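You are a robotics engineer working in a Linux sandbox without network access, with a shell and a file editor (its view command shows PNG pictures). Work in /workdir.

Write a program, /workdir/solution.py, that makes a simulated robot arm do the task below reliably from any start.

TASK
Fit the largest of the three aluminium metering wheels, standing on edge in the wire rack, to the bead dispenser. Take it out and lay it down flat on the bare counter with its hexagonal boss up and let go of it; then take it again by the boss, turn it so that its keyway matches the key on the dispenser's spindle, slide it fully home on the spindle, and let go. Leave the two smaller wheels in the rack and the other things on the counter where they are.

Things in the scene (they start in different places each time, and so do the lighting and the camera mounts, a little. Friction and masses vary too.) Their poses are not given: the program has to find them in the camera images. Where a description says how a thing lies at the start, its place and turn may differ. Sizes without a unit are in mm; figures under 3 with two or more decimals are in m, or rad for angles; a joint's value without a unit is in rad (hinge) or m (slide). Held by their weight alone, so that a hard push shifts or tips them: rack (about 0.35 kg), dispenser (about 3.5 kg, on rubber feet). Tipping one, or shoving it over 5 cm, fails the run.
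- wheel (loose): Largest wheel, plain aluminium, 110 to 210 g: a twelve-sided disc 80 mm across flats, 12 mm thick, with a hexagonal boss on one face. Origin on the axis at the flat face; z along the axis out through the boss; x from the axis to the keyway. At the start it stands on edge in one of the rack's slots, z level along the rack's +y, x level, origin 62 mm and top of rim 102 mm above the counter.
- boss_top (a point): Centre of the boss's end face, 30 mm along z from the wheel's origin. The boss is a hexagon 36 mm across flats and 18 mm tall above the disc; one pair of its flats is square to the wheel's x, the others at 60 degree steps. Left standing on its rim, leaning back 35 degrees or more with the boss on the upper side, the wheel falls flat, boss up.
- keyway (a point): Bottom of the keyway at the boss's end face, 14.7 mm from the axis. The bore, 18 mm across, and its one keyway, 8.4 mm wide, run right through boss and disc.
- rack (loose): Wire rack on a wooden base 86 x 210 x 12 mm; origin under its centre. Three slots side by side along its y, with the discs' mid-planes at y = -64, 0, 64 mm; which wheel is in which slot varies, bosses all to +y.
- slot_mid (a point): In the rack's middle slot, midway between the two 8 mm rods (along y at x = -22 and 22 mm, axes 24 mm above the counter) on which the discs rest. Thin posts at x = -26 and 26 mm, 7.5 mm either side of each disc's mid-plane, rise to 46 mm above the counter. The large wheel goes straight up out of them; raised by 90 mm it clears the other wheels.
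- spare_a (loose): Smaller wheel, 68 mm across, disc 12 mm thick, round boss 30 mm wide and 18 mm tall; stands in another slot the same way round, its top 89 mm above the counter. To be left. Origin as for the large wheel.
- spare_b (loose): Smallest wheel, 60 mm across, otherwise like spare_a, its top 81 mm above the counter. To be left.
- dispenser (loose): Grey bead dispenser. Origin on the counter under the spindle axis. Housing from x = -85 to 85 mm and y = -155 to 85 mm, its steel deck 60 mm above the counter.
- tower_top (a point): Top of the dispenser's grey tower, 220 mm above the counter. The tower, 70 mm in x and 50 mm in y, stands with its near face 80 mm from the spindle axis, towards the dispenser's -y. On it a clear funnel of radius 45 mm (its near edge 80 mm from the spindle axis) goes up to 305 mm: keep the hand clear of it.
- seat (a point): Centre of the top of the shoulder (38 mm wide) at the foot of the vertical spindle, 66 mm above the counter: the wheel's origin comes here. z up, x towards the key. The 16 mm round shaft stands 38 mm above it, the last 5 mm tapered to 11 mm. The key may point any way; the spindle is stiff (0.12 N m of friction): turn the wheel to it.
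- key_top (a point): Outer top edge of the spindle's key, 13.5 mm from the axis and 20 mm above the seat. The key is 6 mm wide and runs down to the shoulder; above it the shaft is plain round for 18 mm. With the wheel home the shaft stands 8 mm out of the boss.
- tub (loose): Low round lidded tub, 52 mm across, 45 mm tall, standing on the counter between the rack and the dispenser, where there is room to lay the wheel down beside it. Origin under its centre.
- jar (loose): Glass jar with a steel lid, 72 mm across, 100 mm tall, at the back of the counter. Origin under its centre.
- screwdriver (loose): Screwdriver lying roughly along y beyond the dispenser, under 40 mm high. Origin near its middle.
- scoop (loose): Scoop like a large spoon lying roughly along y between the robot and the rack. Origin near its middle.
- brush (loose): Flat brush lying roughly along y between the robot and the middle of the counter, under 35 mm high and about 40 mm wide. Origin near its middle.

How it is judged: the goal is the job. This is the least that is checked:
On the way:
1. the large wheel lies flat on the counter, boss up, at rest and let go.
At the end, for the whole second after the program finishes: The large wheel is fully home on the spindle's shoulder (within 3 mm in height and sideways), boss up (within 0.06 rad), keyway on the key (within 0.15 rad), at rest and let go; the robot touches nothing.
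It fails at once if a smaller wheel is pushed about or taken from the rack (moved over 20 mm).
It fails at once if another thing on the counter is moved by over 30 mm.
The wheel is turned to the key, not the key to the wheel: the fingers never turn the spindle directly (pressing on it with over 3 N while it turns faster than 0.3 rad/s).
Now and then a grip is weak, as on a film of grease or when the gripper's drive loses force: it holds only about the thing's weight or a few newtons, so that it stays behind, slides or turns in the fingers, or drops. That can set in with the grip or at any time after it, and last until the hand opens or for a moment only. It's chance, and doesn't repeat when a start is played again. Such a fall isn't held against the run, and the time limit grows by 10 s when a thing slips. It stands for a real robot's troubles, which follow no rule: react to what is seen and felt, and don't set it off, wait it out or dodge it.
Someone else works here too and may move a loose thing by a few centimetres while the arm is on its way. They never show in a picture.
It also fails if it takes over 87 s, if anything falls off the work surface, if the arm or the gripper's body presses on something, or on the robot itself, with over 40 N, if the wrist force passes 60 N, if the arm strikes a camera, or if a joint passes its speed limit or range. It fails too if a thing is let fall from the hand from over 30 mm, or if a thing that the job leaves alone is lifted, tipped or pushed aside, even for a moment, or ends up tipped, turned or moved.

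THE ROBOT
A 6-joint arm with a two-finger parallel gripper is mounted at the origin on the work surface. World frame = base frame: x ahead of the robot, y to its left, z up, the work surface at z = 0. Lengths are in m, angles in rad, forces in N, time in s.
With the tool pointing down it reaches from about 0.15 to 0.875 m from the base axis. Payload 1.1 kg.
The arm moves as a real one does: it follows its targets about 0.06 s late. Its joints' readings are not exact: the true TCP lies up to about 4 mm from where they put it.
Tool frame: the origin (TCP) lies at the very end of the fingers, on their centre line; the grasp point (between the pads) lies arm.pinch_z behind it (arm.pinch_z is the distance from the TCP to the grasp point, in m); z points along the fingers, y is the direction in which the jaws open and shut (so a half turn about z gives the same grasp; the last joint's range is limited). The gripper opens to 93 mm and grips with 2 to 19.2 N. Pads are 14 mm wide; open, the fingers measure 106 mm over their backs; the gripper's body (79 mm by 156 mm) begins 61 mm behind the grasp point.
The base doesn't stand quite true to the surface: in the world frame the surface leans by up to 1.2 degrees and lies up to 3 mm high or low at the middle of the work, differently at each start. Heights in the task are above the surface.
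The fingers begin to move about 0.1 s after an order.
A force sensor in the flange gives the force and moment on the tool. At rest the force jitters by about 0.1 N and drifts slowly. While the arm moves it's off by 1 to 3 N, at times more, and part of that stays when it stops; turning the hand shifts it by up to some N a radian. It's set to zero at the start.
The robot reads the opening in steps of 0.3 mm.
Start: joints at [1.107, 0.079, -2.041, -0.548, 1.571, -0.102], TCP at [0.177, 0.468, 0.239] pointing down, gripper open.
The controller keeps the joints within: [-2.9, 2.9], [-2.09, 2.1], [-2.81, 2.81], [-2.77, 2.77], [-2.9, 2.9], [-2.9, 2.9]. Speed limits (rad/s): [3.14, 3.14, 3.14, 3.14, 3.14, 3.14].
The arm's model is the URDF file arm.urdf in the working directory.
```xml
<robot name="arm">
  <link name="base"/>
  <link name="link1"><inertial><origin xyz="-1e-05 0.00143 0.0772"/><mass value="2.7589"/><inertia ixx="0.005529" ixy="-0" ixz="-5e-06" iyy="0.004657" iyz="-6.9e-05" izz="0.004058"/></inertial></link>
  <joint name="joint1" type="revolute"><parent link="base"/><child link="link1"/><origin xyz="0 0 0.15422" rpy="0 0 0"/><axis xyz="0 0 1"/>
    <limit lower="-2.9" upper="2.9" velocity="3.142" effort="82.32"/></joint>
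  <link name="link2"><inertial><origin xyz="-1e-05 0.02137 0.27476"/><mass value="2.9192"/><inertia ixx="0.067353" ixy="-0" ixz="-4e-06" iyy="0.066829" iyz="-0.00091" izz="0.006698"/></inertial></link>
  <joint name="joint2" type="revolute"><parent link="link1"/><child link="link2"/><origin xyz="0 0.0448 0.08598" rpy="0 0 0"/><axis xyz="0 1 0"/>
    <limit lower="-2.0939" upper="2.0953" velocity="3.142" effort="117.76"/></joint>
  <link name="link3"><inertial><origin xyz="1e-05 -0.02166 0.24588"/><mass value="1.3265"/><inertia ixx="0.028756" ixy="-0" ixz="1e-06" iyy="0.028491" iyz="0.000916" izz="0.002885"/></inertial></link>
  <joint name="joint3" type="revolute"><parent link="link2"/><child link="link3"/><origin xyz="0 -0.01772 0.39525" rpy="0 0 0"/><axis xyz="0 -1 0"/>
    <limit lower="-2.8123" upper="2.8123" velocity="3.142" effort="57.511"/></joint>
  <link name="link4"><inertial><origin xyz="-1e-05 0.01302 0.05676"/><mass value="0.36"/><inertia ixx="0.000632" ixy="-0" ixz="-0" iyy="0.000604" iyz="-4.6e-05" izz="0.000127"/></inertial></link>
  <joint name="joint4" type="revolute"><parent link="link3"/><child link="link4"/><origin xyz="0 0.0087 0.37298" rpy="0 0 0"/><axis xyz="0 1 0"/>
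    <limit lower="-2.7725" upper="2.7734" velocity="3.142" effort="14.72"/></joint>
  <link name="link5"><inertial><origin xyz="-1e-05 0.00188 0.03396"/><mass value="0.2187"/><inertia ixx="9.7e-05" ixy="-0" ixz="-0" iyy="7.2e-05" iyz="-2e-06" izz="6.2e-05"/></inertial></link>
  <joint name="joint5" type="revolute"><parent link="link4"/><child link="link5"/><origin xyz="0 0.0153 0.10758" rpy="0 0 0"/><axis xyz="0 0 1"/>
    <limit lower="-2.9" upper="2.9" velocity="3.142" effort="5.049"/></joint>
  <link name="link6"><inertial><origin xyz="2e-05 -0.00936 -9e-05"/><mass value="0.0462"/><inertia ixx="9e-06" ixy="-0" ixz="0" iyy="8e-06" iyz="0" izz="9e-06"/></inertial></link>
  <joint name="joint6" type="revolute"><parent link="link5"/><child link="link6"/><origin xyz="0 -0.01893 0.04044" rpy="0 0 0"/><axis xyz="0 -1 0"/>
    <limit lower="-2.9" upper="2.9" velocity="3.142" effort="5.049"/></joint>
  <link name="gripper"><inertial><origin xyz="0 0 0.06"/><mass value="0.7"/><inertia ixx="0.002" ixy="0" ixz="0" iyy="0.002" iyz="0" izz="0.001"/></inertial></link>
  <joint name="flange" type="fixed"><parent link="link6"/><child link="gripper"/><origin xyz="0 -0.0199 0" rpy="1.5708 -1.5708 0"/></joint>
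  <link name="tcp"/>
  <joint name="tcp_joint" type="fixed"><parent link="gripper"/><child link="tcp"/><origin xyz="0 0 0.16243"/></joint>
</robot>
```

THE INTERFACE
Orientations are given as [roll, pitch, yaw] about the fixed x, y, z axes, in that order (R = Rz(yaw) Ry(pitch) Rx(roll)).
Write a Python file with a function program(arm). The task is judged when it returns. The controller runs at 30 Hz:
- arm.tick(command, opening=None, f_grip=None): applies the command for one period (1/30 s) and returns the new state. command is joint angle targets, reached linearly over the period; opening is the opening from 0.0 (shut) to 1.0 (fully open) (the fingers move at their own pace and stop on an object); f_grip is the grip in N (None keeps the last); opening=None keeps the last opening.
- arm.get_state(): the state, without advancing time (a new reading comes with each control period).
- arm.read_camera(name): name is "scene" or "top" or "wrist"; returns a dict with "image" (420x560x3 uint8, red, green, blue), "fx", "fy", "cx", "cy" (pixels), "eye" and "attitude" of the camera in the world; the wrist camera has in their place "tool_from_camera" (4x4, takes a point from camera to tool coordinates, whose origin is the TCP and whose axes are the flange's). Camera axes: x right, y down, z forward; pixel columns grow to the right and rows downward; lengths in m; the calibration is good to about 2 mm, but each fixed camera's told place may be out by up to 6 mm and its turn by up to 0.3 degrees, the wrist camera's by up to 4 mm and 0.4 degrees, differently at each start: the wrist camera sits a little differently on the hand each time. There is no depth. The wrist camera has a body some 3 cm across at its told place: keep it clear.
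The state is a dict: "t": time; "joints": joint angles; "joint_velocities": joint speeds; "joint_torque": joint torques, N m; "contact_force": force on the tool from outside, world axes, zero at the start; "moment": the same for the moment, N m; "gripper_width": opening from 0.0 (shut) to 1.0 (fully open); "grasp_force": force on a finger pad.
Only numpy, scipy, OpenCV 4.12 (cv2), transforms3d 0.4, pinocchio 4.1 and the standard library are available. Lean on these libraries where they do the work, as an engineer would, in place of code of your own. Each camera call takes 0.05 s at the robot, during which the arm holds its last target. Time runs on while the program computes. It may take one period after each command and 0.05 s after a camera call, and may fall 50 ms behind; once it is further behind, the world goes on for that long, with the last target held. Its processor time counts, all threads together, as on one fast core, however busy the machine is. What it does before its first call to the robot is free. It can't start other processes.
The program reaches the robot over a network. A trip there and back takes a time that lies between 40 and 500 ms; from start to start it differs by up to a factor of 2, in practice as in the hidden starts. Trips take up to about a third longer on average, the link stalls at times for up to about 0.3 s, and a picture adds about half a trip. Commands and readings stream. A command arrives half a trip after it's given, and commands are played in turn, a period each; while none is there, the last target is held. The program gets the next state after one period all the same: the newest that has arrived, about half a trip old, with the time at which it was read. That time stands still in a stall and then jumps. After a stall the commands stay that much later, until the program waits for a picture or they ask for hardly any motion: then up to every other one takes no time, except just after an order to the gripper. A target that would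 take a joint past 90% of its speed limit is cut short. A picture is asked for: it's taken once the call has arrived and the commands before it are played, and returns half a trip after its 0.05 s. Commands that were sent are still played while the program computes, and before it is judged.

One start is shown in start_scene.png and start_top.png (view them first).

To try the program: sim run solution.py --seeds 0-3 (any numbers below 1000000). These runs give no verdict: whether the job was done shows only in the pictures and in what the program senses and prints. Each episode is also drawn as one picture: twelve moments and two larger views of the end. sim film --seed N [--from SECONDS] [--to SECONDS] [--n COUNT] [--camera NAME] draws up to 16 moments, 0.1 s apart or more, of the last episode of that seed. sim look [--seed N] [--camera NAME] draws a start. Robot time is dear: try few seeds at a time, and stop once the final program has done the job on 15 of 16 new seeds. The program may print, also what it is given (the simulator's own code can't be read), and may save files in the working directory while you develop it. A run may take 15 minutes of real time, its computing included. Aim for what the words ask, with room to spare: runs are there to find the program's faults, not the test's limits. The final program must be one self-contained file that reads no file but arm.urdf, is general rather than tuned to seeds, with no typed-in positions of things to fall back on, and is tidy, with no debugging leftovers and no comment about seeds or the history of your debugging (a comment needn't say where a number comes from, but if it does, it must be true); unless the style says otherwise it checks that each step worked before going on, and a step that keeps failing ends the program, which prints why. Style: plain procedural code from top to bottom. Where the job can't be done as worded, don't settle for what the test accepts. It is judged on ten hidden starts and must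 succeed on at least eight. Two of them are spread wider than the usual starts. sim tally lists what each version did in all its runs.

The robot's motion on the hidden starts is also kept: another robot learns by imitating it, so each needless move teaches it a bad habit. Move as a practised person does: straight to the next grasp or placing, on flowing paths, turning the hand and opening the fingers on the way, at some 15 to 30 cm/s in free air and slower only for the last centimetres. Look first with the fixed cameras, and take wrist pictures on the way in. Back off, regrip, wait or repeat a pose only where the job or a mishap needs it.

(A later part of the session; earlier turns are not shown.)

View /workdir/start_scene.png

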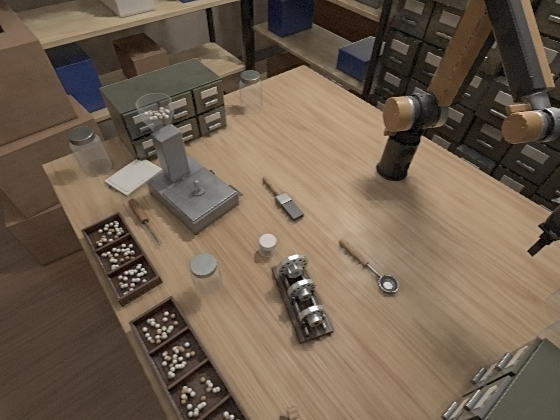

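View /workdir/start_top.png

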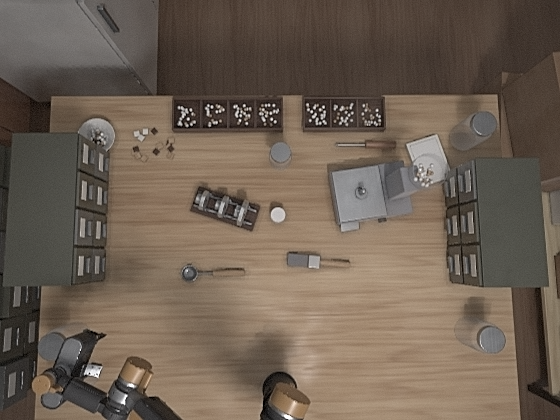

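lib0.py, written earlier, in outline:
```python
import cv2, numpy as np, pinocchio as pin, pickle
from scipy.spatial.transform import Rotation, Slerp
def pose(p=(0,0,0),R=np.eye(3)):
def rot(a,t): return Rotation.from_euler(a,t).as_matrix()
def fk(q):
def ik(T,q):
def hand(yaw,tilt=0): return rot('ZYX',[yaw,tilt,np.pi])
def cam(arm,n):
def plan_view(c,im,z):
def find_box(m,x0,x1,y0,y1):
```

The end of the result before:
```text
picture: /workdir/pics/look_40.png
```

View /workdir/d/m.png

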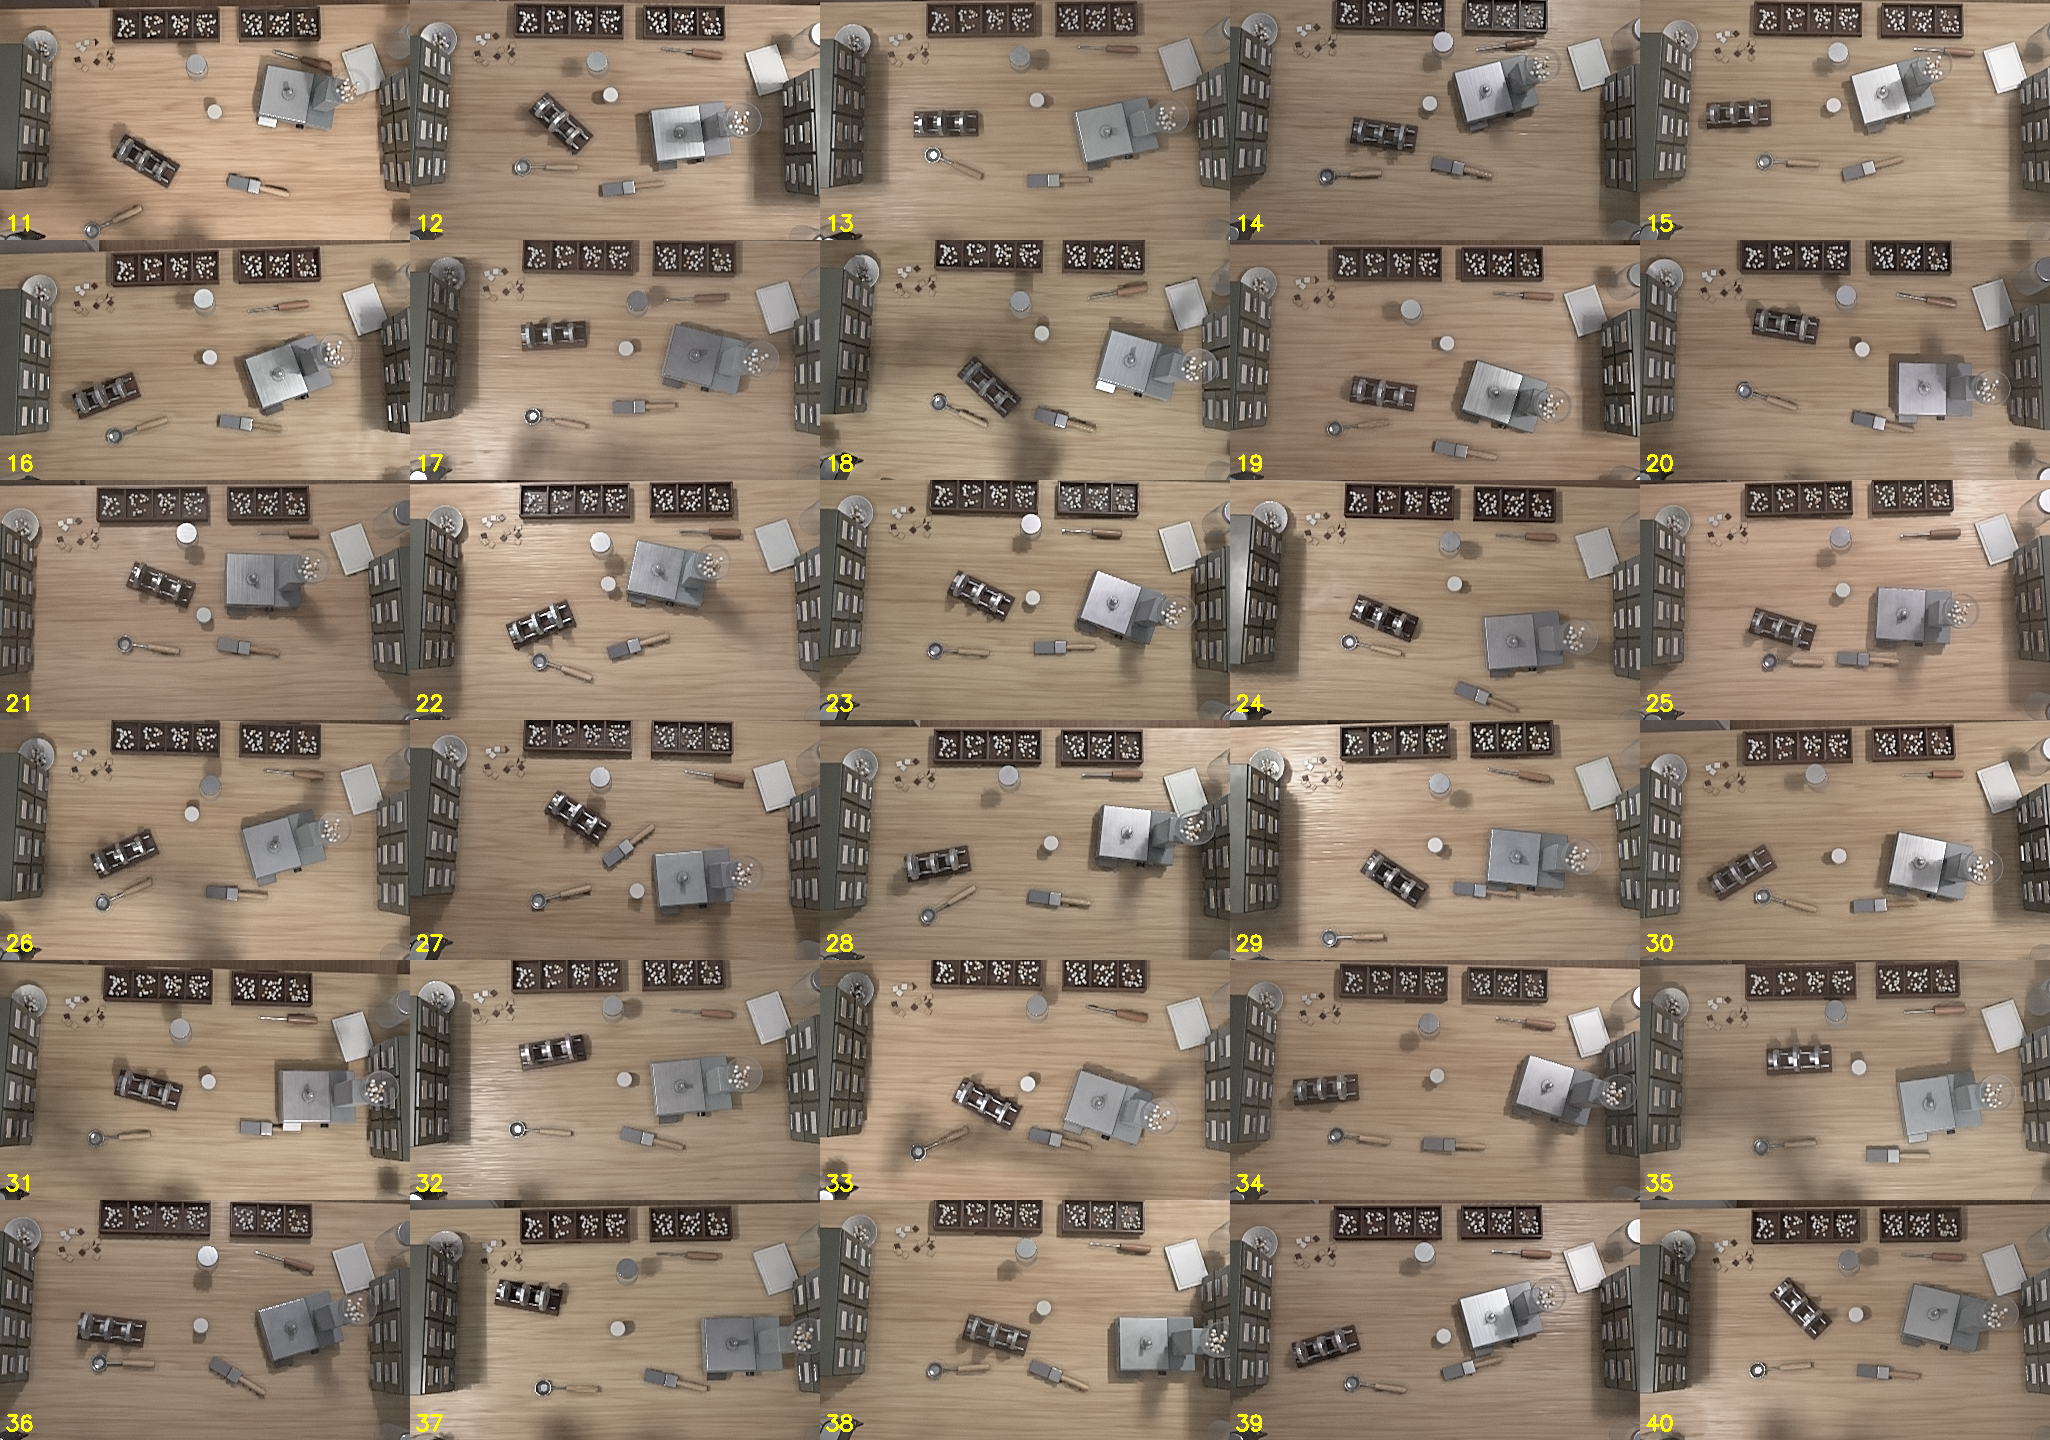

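```bash
cd /workdir; cat lib0.py > probe.py; cat >> probe.py <<'E'
def program(arm):
    q=arm.get_state()['joints'];out={}
    def go(T,d):
        nonlocal q
        q1=ik(T,q);n=int(d*30)
        for i in range(1,n+8):
            s=min(i/n,1);arm.tick(q+(q1-q)*s*s*(3-2*s))
        q=q1
    for n in ['top','scene','wrist']: out[n]=cam(arm,n)
    r,d=coarse(out['top'])
    X=out['wrist']['tool_from_camera']
    def aim(S,R,dist): 
        eye=S-R@X[:3,2]*dist; return pose(eye-R@X[:3,3],R)
    S=np.array([r[1],r[2],0.07]);B=rot('z',r[3])
    for i,(lean,side,spin,dist) in enumerate([(35,0,90,.27),(30,-15,130,.29),(48,10,80,.29),(30,10,20,.29),(30,-5,-50,.29)]):
        R=B@rot('x',-np.radians(lean))@rot('y',np.radians(side))@hand(np.radians(spin),np.radians(-14))
        go(aim(S,R,dist),1.5 if i==0 else 1.0);out['r%d'%i]=cam(arm,'wrist')
    out['scene2']=cam(arm,'scene')
    R=hand(d[3],np.radians(-10));eye=np.array([d[1],d[2],0.28])+rot('z',d[3])@[0.005,0.02,0]
    go(pose(eye-R@X[:3,3],R),1.6);out['key']=cam(arm,'wrist');out['scene3']=cam(arm,'scene')
    pickle.dump(out,open('d/c_%d.pkl'%int(abs(out['top']['eye'][0])*1e6),'wb'))
E
sim run probe.py --seeds 17-20 | grep -v drawn;python3 -c "
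import cv2,numpy as np,pickle,glob
P=[pickle.load(open(f,'rb')) for f in sorted(glob.glob('d/c_*'))]
cv2.imwrite('d/m.png',np.vstack([np.hstack([p[n]['image'][...,::-1] for n in ['r3','key','scene2']]) for p in P]))"
```

View /workdir/d/m.png

```text
seed 17: ran (12.67 s, 0.33 s of it while the program computed)
  peaks (forces smoothed over 0.04 s; joint_speed as a share of its limit): {'wrist_N': 1.18, 'joint_speed': 0.63}
seed 18: ran (12.32 s, 0.3 s of it while the program computed)
  peaks (forces smoothed over 0.04 s; joint_speed as a share of its limit): {'wrist_N': 1.0, 'joint_speed': 0.73}; upsets: ['dispenser was moved 35 mm at 10.0 s']
seed 19: ran (12.07 s, 0.28 s of it while the program computed)
  peaks (forces smoothed over 0.04 s; joint_speed as a share of its limit): {'wrist_N': 0.97, 'joint_speed': 0.66}
seed 20: ran (13.37 s, 0.29 s of it while the program computed)
  peaks (forces smoothed over 0.04 s; joint_speed as a share of its limit): {'wrist_N': 1.46, 'joint_speed': 0.66}; upsets: ['dispenser was moved 26 mm at 10.6 s']
4 run
```

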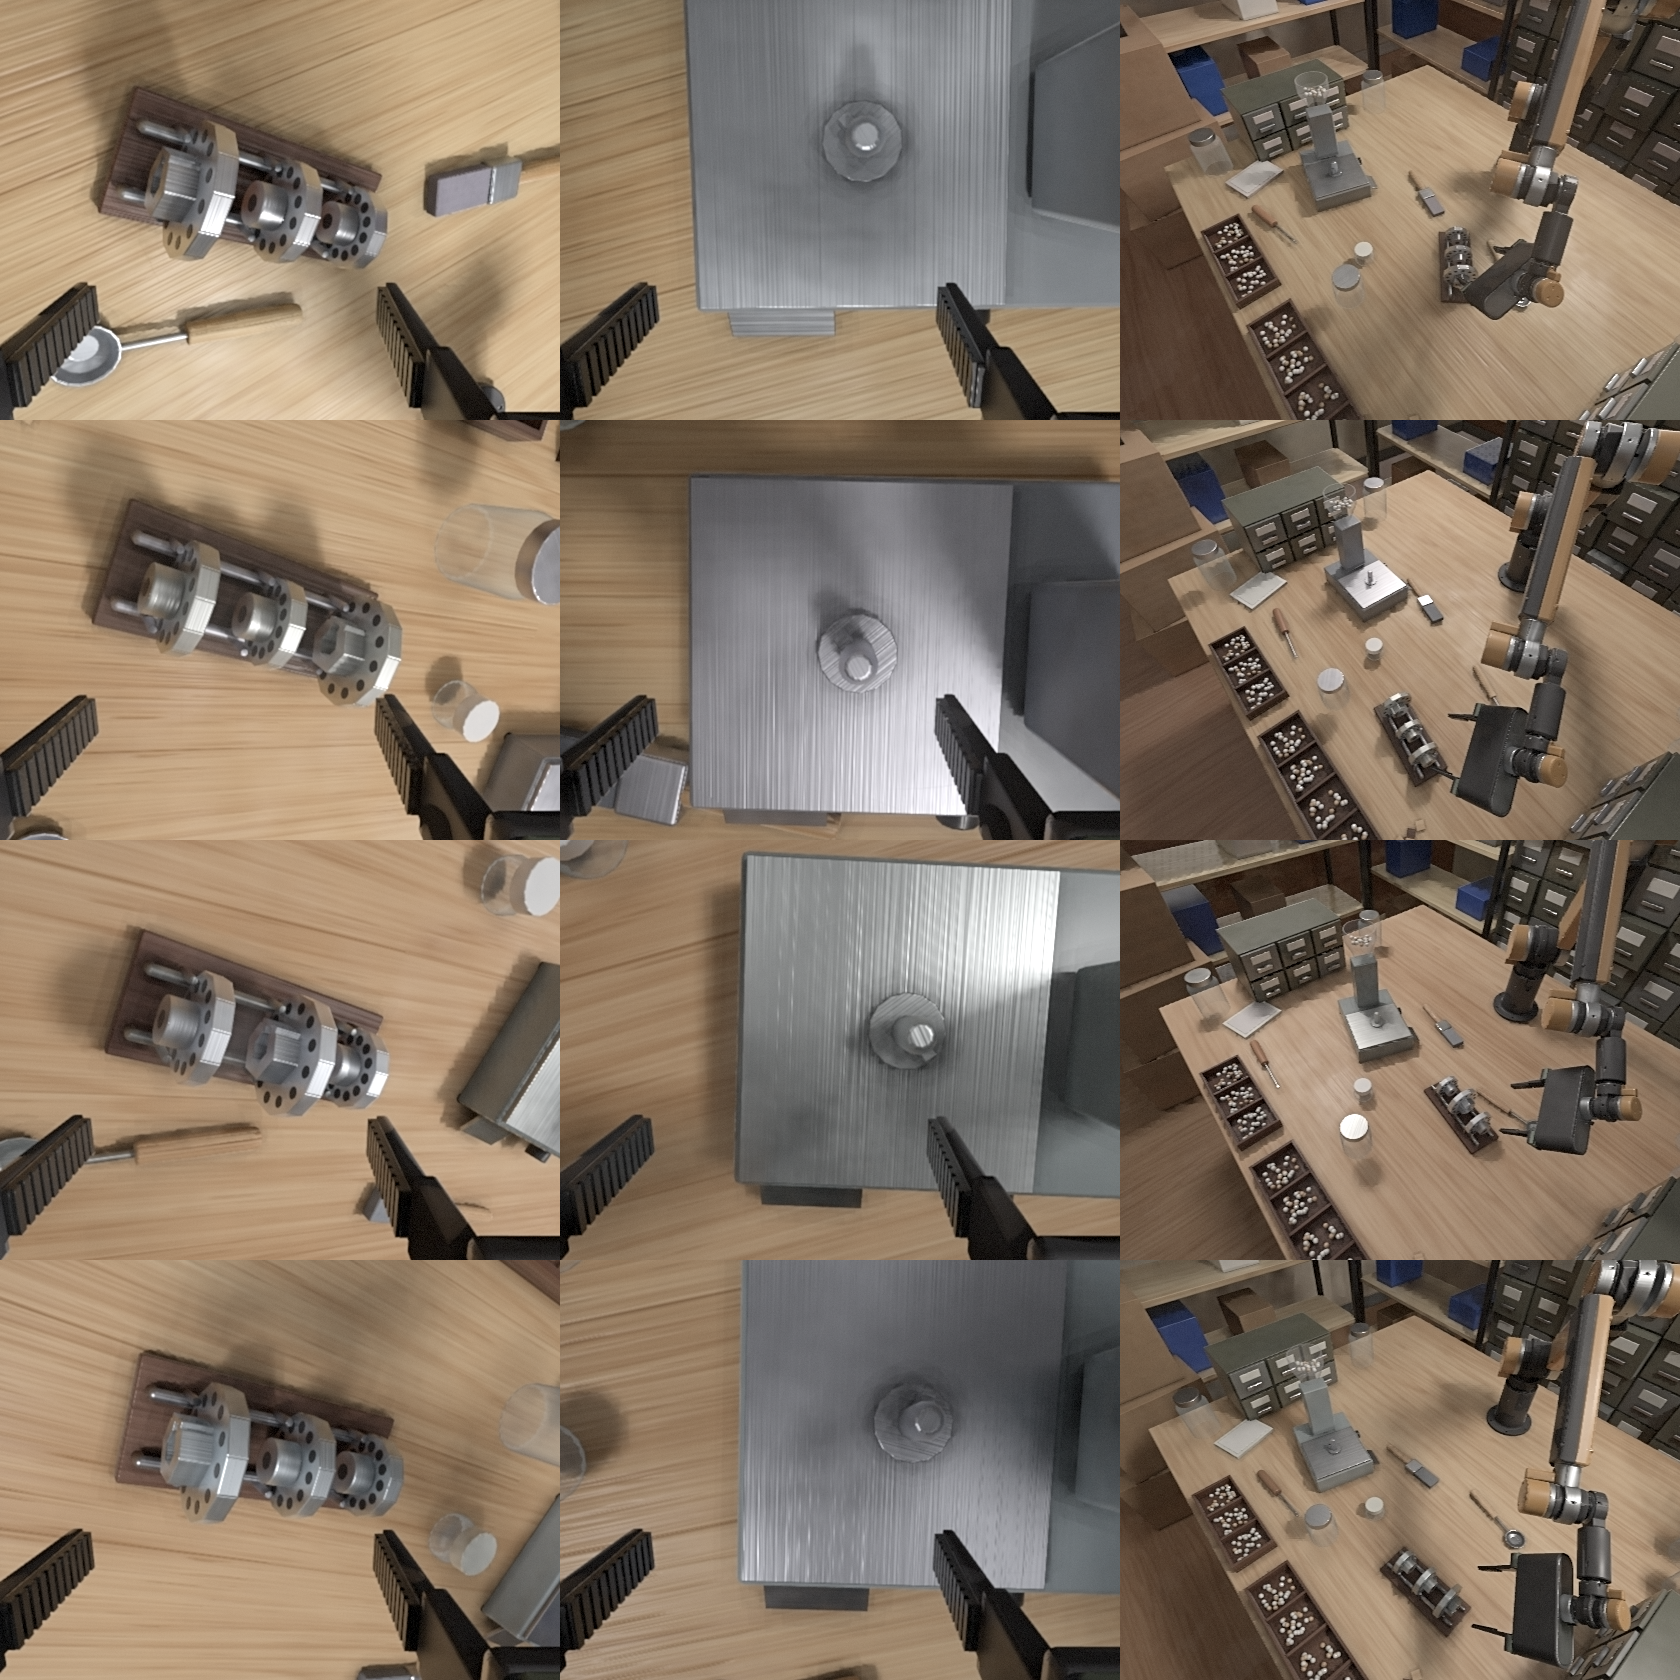

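```bash
cd /workdir; cat > cal.py <<'E'
from lib0 import *
import glob
from scipy.optimize import least_squares
np.set_printoptions(precision=2,suppress=True,linewidth=200)
P=[pickle.load(open(f,'rb')) for f in sorted(glob.glob('d/c_*'))]
def z(c,x,y,r=50):
    a=cv2.resize(c['image'][max(0,y-r):y+r,x-r:x+r,::-1],(420,420),interpolation=cv2.INTER_CUBIC).astype(float)
    return np.clip((a-a.mean())*3+128,0,255).astype('uint8')
def spots(im):
    g=np.log(cv2.GaussianBlur(im.astype(np.float32).mean(2),(0,0),0.7)+8)
    d=cv2.morphologyEx(g,cv2.MORPH_BLACKHAT,cv2.getStructuringElement(cv2.MORPH_RECT,(27,27)))
    out=[]
    for t in np.arange(3.2,5.0,0.08):
        cs,_=cv2.findContours((g<t).astype(np.uint8),cv2.RETR_LIST,cv2.CHAIN_APPROX_NONE)
        for c in cs:
            if not 14<len(c)<110: continue
            m=cv2.moments(c)
            if m['m00']<18 or cv2.contourArea(c,True)>0: continue
            e=4*np.pi*np.sqrt(m['mu20']*m['mu02']-m['mu11']**2)/m['m00']**2
            if e<1.02: out.append((m['m10']/m['m00'],m['m01']/m['m00']))
    out=np.array(out);res=[]
    while len(out):
        n=np.linalg.norm(out-out[0],axis=1)<2
        if n.sum()>=2:res.append(np.median(out[n],0))
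        out=out[~n]
    return np.array(res)
def proj(K,T,p,k1=0):
    c=(p-T[:3,3])@T[:3,:3];u=c[:,:2]/c[:,2:];u=u*(1+k1*(u**2).sum(1,keepdims=True));return u*K[0,0]+K[:2,2]
a=np.radians(18+36*np.arange(10))
ring=lambda r:np.c_[r*np.cos(a),r*np.sin(a),0*a+.012]
D=lambda x:pose(x[:3],Rotation.from_rotvec(x[3:6]).as_matrix())
tr=lambda T,p:p@T[:3,:3].T+T[:3,3]
if __name__=='__main__':
  row=[];XS=[]
  for p in P:
    r,d=coarse(p['top']);V=[p['r%d'%i] for i in range(5)];S=[spots(v['image']) for v in V]
    R=rot('z',r[3])@rot('x',-np.pi/2);v=V[0];Ws=[]
    for rr,h in((.031,.062),(.025,.055),(.022,.051)):
      best=(0,)
      for s in S[0]:
       for dz in (-.006,0,.006):
        ray=v['T'][:3,:3]@np.linalg.solve(v['K'],[*s,1]);pt=v['T'][:3,3]+ray*(h+dz+rr-v['T'][2,3])/ray[2]
        W=pose(pt-R@[0,-rr,.012],R);e=np.linalg.norm(proj(v['K'],v['T'],tr(W,ring(rr)))[:,None]-S[0],axis=2).min(1)
        sc=np.exp(-e**2/12).sum()
        if sc>best[0] and all(np.linalg.norm(W[:3,3]-w[0][:3,3])>.045 for w in Ws):best=(sc,W)
      Ws.append((best[1],rr));print(round(best[0],1),(best[1][:3,3]-[r[1],r[2],0])@rot('z',r[3])*1e3)
    def res(x):
        o=[]
        for v,s in zip(V,S):
          for j,(W,rr) in enumerate(Ws):
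            u=proj(v['K'],v['T']@D(x[:6]),tr(W@D(x[7+7*j:]),ring(rr+x[13+7*j])),x[6]);e=u[:,None]-s;i=np.linalg.norm(e,axis=2).argmin(1);o.append(e[np.arange(10),i])
        return np.vstack(o)
    x=np.zeros(28)
    for th in (12,8,5,3,2,1.2):
        m=np.linalg.norm(res(x),axis=1)<th
        x=least_squares(lambda x:np.r_[res(x)[m].ravel(),x[3:6]*100,x[6]*10],x,loss='soft_l1',x_scale=1e-3).x
    print('n',m.sum(),'rms',res(x)[m].std().round(2),'cam t',x[:3]*1e3,'r',np.degrees(x[3:6]),'k1',x[6].round(3),'radii',np.array([Ws[j][1]+x[13+7*j] for j in range(3)])*1e3,'z',(Ws[0][0]@D(x[7:]))[2,3])
    X=v['tool_from_camera']@D(x[:6]);print(v['tool_from_camera'][:3,3]*1e3);XS.append(X)
    im=cv2.resize(p['wrist']['image'][...,::-1],None,fx=3,fy=3,interpolation=cv2.INTER_CUBIC)
    for sy in(-1,1):
        u=proj(v['K'],X,np.array([[.007,sy*.0465,-.04],[.007,sy*.0465,0],[-.007,sy*.0465,0],[-.007,sy*.0465,-.04]]))
        cv2.polylines(im,[np.int32(u*3+1.5)],False,(0,255,0))
    row.append(im[760:1160])
  pickle.dump(XS,open('d/XS.pk','wb'))
  cv2.imwrite('d/m.png',np.vstack([np.hstack([z(p['key'],*c) for p,c in zip(P,[(302,141),(298,230),(348,190),(353,161)])])]+row))
E
python3 cal.py
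```

View /workdir/d/m.png

```text
2.7 [-17.54 -52.9   56.  ]
2.4 [  0.39 -10.76  61.  ]
1.1 [20.15 38.85 45.  ]
n 29 rms 0.35 cam t [-1.5  -3.26 26.89] r [ 0.08  0.31 -0.04] k1 0.002 radii [37.47 20.73 17.58] z 0.025566703837200333
[  64.2    17.53 -142.28]
2.3 [ -2.86 -77.52  56.  ]
3.1 [ 1.66 56.77 49.  ]
2.5 [-0.43 -8.73 45.  ]
n 38 rms 0.52 cam t [0.83 1.86 5.34] r [ 0.76 -0.07 -0.02] k1 0.004 radii [28.3  23.43 19.23] z 0.06773647359668505
[  64.2    17.52 -142.27]
2.4 [ -5.56 -23.11  56.  ]
3.7 [-3.93 43.28 49.  ]
2.7 [ -6.61 -85.83  45.  ]
n 53 rms 0.48 cam t [ 2.18 -2.23 -5.57] r [-0.16  0.09  0.12] k1 0.011 radii [28.26 23.11 19.7 ] z 0.06864389975558126
[  64.2    17.53 -142.28]
2.8 [-3.98 40.09 56.  ]
3.6 [  1.17 -27.01  49.  ]
3.4 [  6.33 -91.42  45.  ]
n 56 rms 0.45 cam t [1.15 0.84 8.3 ] r [ 0.08 -0.11 -0.08] k1 -0.002 radii [27.37 22.87 19.43] z 0.07182253472486835
[  64.2    17.53 -142.28]
```

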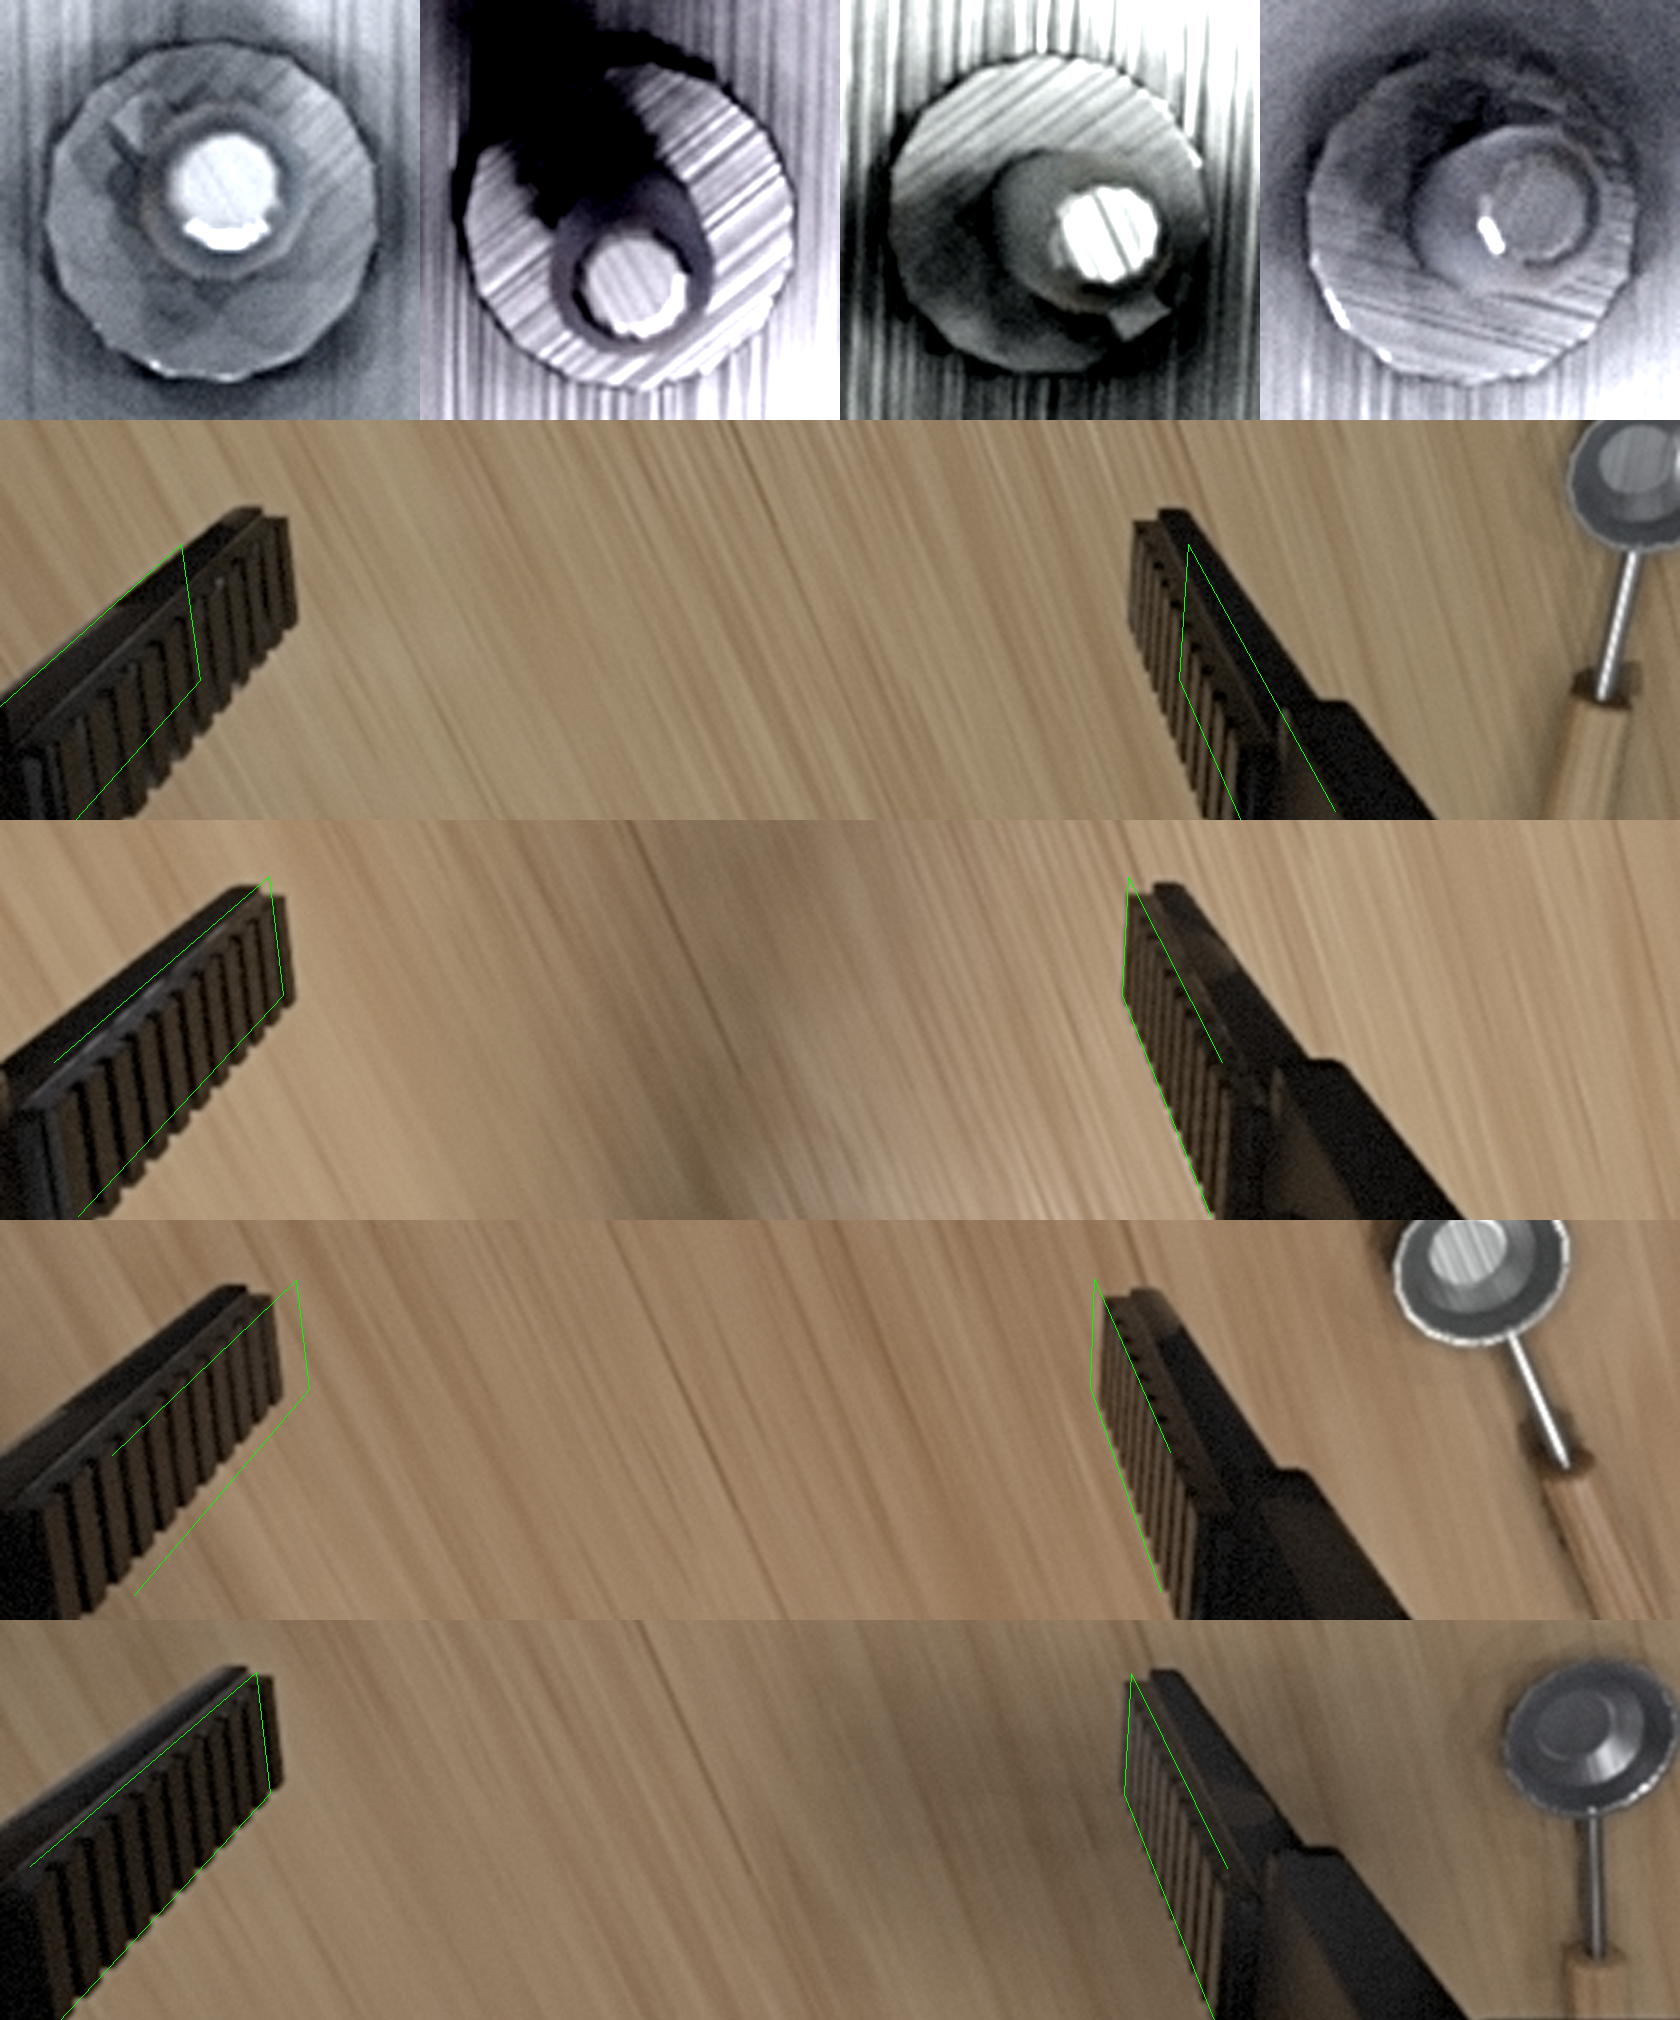

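```bash
cd /workdir; sed -i 's/((.031,.062),(.025,.055),(.022,.051))/((.029,.062),(.0235,.055),(.02,.051))/; s/for dz in (-.006,0,.006)/for dz in (-.012,-.006,0,.006,.012)/; s/x\[3:6\]\*100,x\[6\]\*10/x[:3]*250,x[3:6]*150,x[6]*10/' cal.py; python3 cal.py; python3 -c "
from cal import *
o=[]
for p in P:
  r=[]
  for n in ['r0','r2','r4']:
    im=p[n]['image'][...,::-1].copy()
    for s in spots(p[n]['image']): cv2.circle(im,tuple(np.int32(s+.5)),2,(0,255,0),-1)
    r.append(im)
  o.append(np.hstack(r))
cv2.imwrite('d/m2.png',np.vstack(o[:3]))"
```

View /workdir/d/m2.png

```text
2.8 [ 1.37 48.63 62.  ]
3.6 [  0.4  -16.49  55.  ]
4.0 [ -0.67 -86.27  45.  ]
n 56 rms 0.46 cam t [-0.36 -3.47  0.09] r [ 0.11  0.05 -0.01] k1 -0.0 radii [27.97 22.93 19.63] z 0.06940221847113989
[  64.2    17.53 -142.28]
3.1 [ -2.89 -79.72  56.  ]
3.6 [ 1.63 58.62 55.  ]
3.8 [ -0.43 -10.12  45.  ]
n 38 rms 0.53 cam t [0.56 0.48 0.17] r [ 0.49 -0.02 -0.01] k1 0.009 radii [28.82 23.84 19.59] z 0.06792423291882213
[  64.2    17.52 -142.27]
3.4 [ -5.62 -24.76  56.  ]
4.0 [-3.84 45.39 55.  ]
4.2 [ -6.86 -94.1   39.  ]
n 52 rms 0.48 cam t [ 2.59 -1.86 -0.07] r [-0.09  0.01  0.03] k1 0.008 radii [27.79 22.8  19.33] z 0.06874935777510474
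[  64.2    17.53 -142.28]
2.8 [-3.63 48.39 74.  ]
3.6 [  1.13 -18.62  61.  ]
4.0 [  6.23 -87.16  51.  ]
n 58 rms 0.46 cam t [1.46 0.88 0.09] r [ 0.08 -0.15 -0.06] k1 -0.003 radii [28.01 23.55 19.97] z 0.07204367327734575
[  64.2    17.53 -142.28]
```

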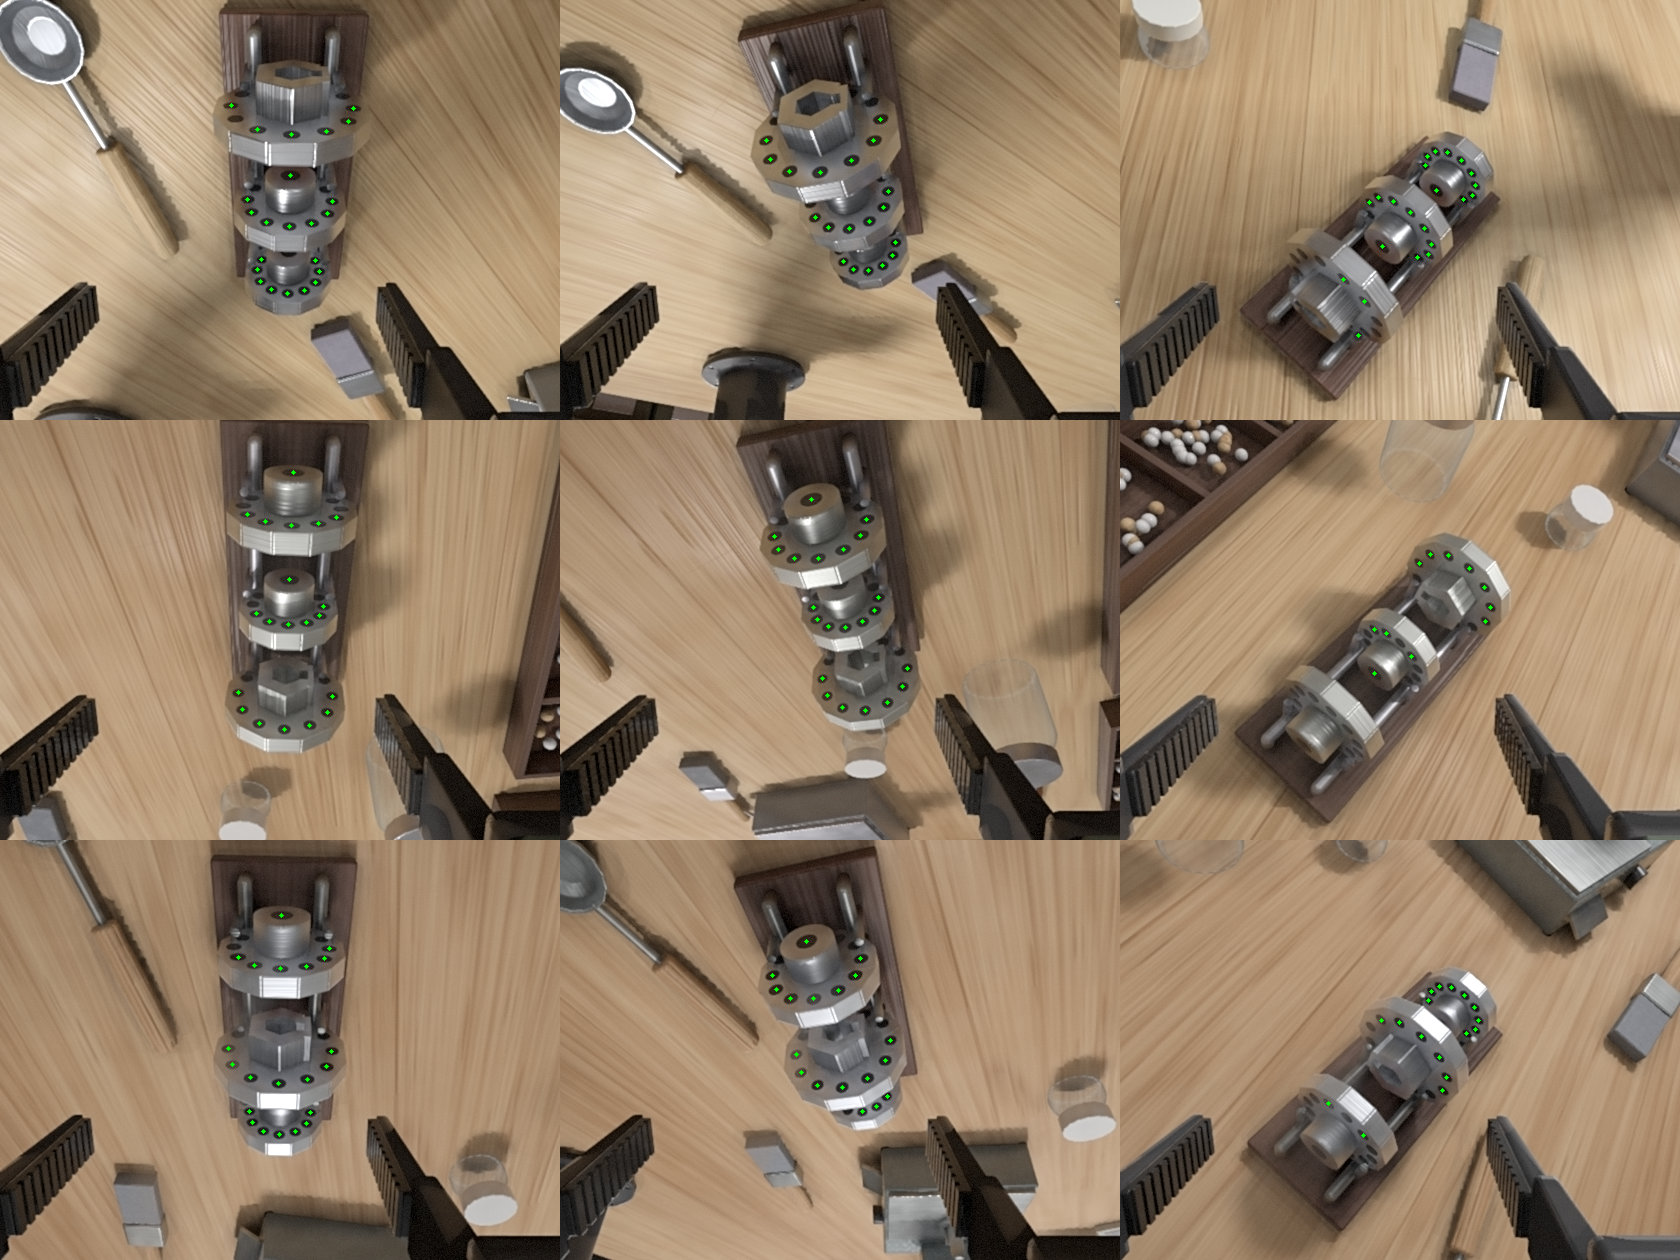

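```bash
cd /workdir; sed -i 's/((.029,.062),(.0235,.055),(.02,.051))/((.031,.062),(.025,.055),(.021,.051))/; s/18+36\*np.arange(10)/30*np.arange(12)/; s/e\[np.arange(10)/e[np.arange(12)/; s/x\[:3\]\*250,x\[3:6\]\*150/x[:3]*100,x[3:6]*80/' cal.py; python3 cal.py
```

```text
5.2 [ 1.28 55.41 74.  ]
6.8 [ 0.38 -6.17 67.  ]
8.6 [ -0.61 -66.72  63.  ]
n 92 rms 0.23 cam t [-0.61 -3.96  3.27] r [ 0.    0.11 -0.03] k1 -0.02 radii [31.81 25.84 21.85] z 0.06273887888226962
[  64.2    17.53 -142.28]
6.1 [ -2.67 -64.29  68.  ]
4.4 [ 1.55 64.16 67.  ]
5.5 [-0.39 -1.11 57.  ]
n 70 rms 0.24 cam t [0.97 1.62 1.85] r [ 0.7  -0.07  0.07] k1 0.019 radii [31.96 25.97 21.9 ] z 0.06062502941897372
[  64.2    17.52 -142.27]
6.3 [ -5.21 -13.2   68.  ]
5.7 [-3.57 51.72 67.  ]
6.8 [ -6.08 -68.27  63.  ]
n 88 rms 0.27 cam t [ 1.68 -2.29  1.53] r [-0.19  0.18 -0.31] k1 0.0 radii [31.76 25.86 21.92] z 0.06184963834140162
[  64.2    17.53 -142.28]
3.4 [-3.59 49.43 74.  ]
5.7 [  1.1  -12.62  67.  ]
7.7 [  5.88 -73.33  63.  ]
n 97 rms 0.26 cam t [1.15 0.81 3.1 ] r [ 0.07 -0.09 -0.08] k1 0.001 radii [31.96 26.04 21.97] z 0.0666722330623133
[  64.2    17.53 -142.28]
```

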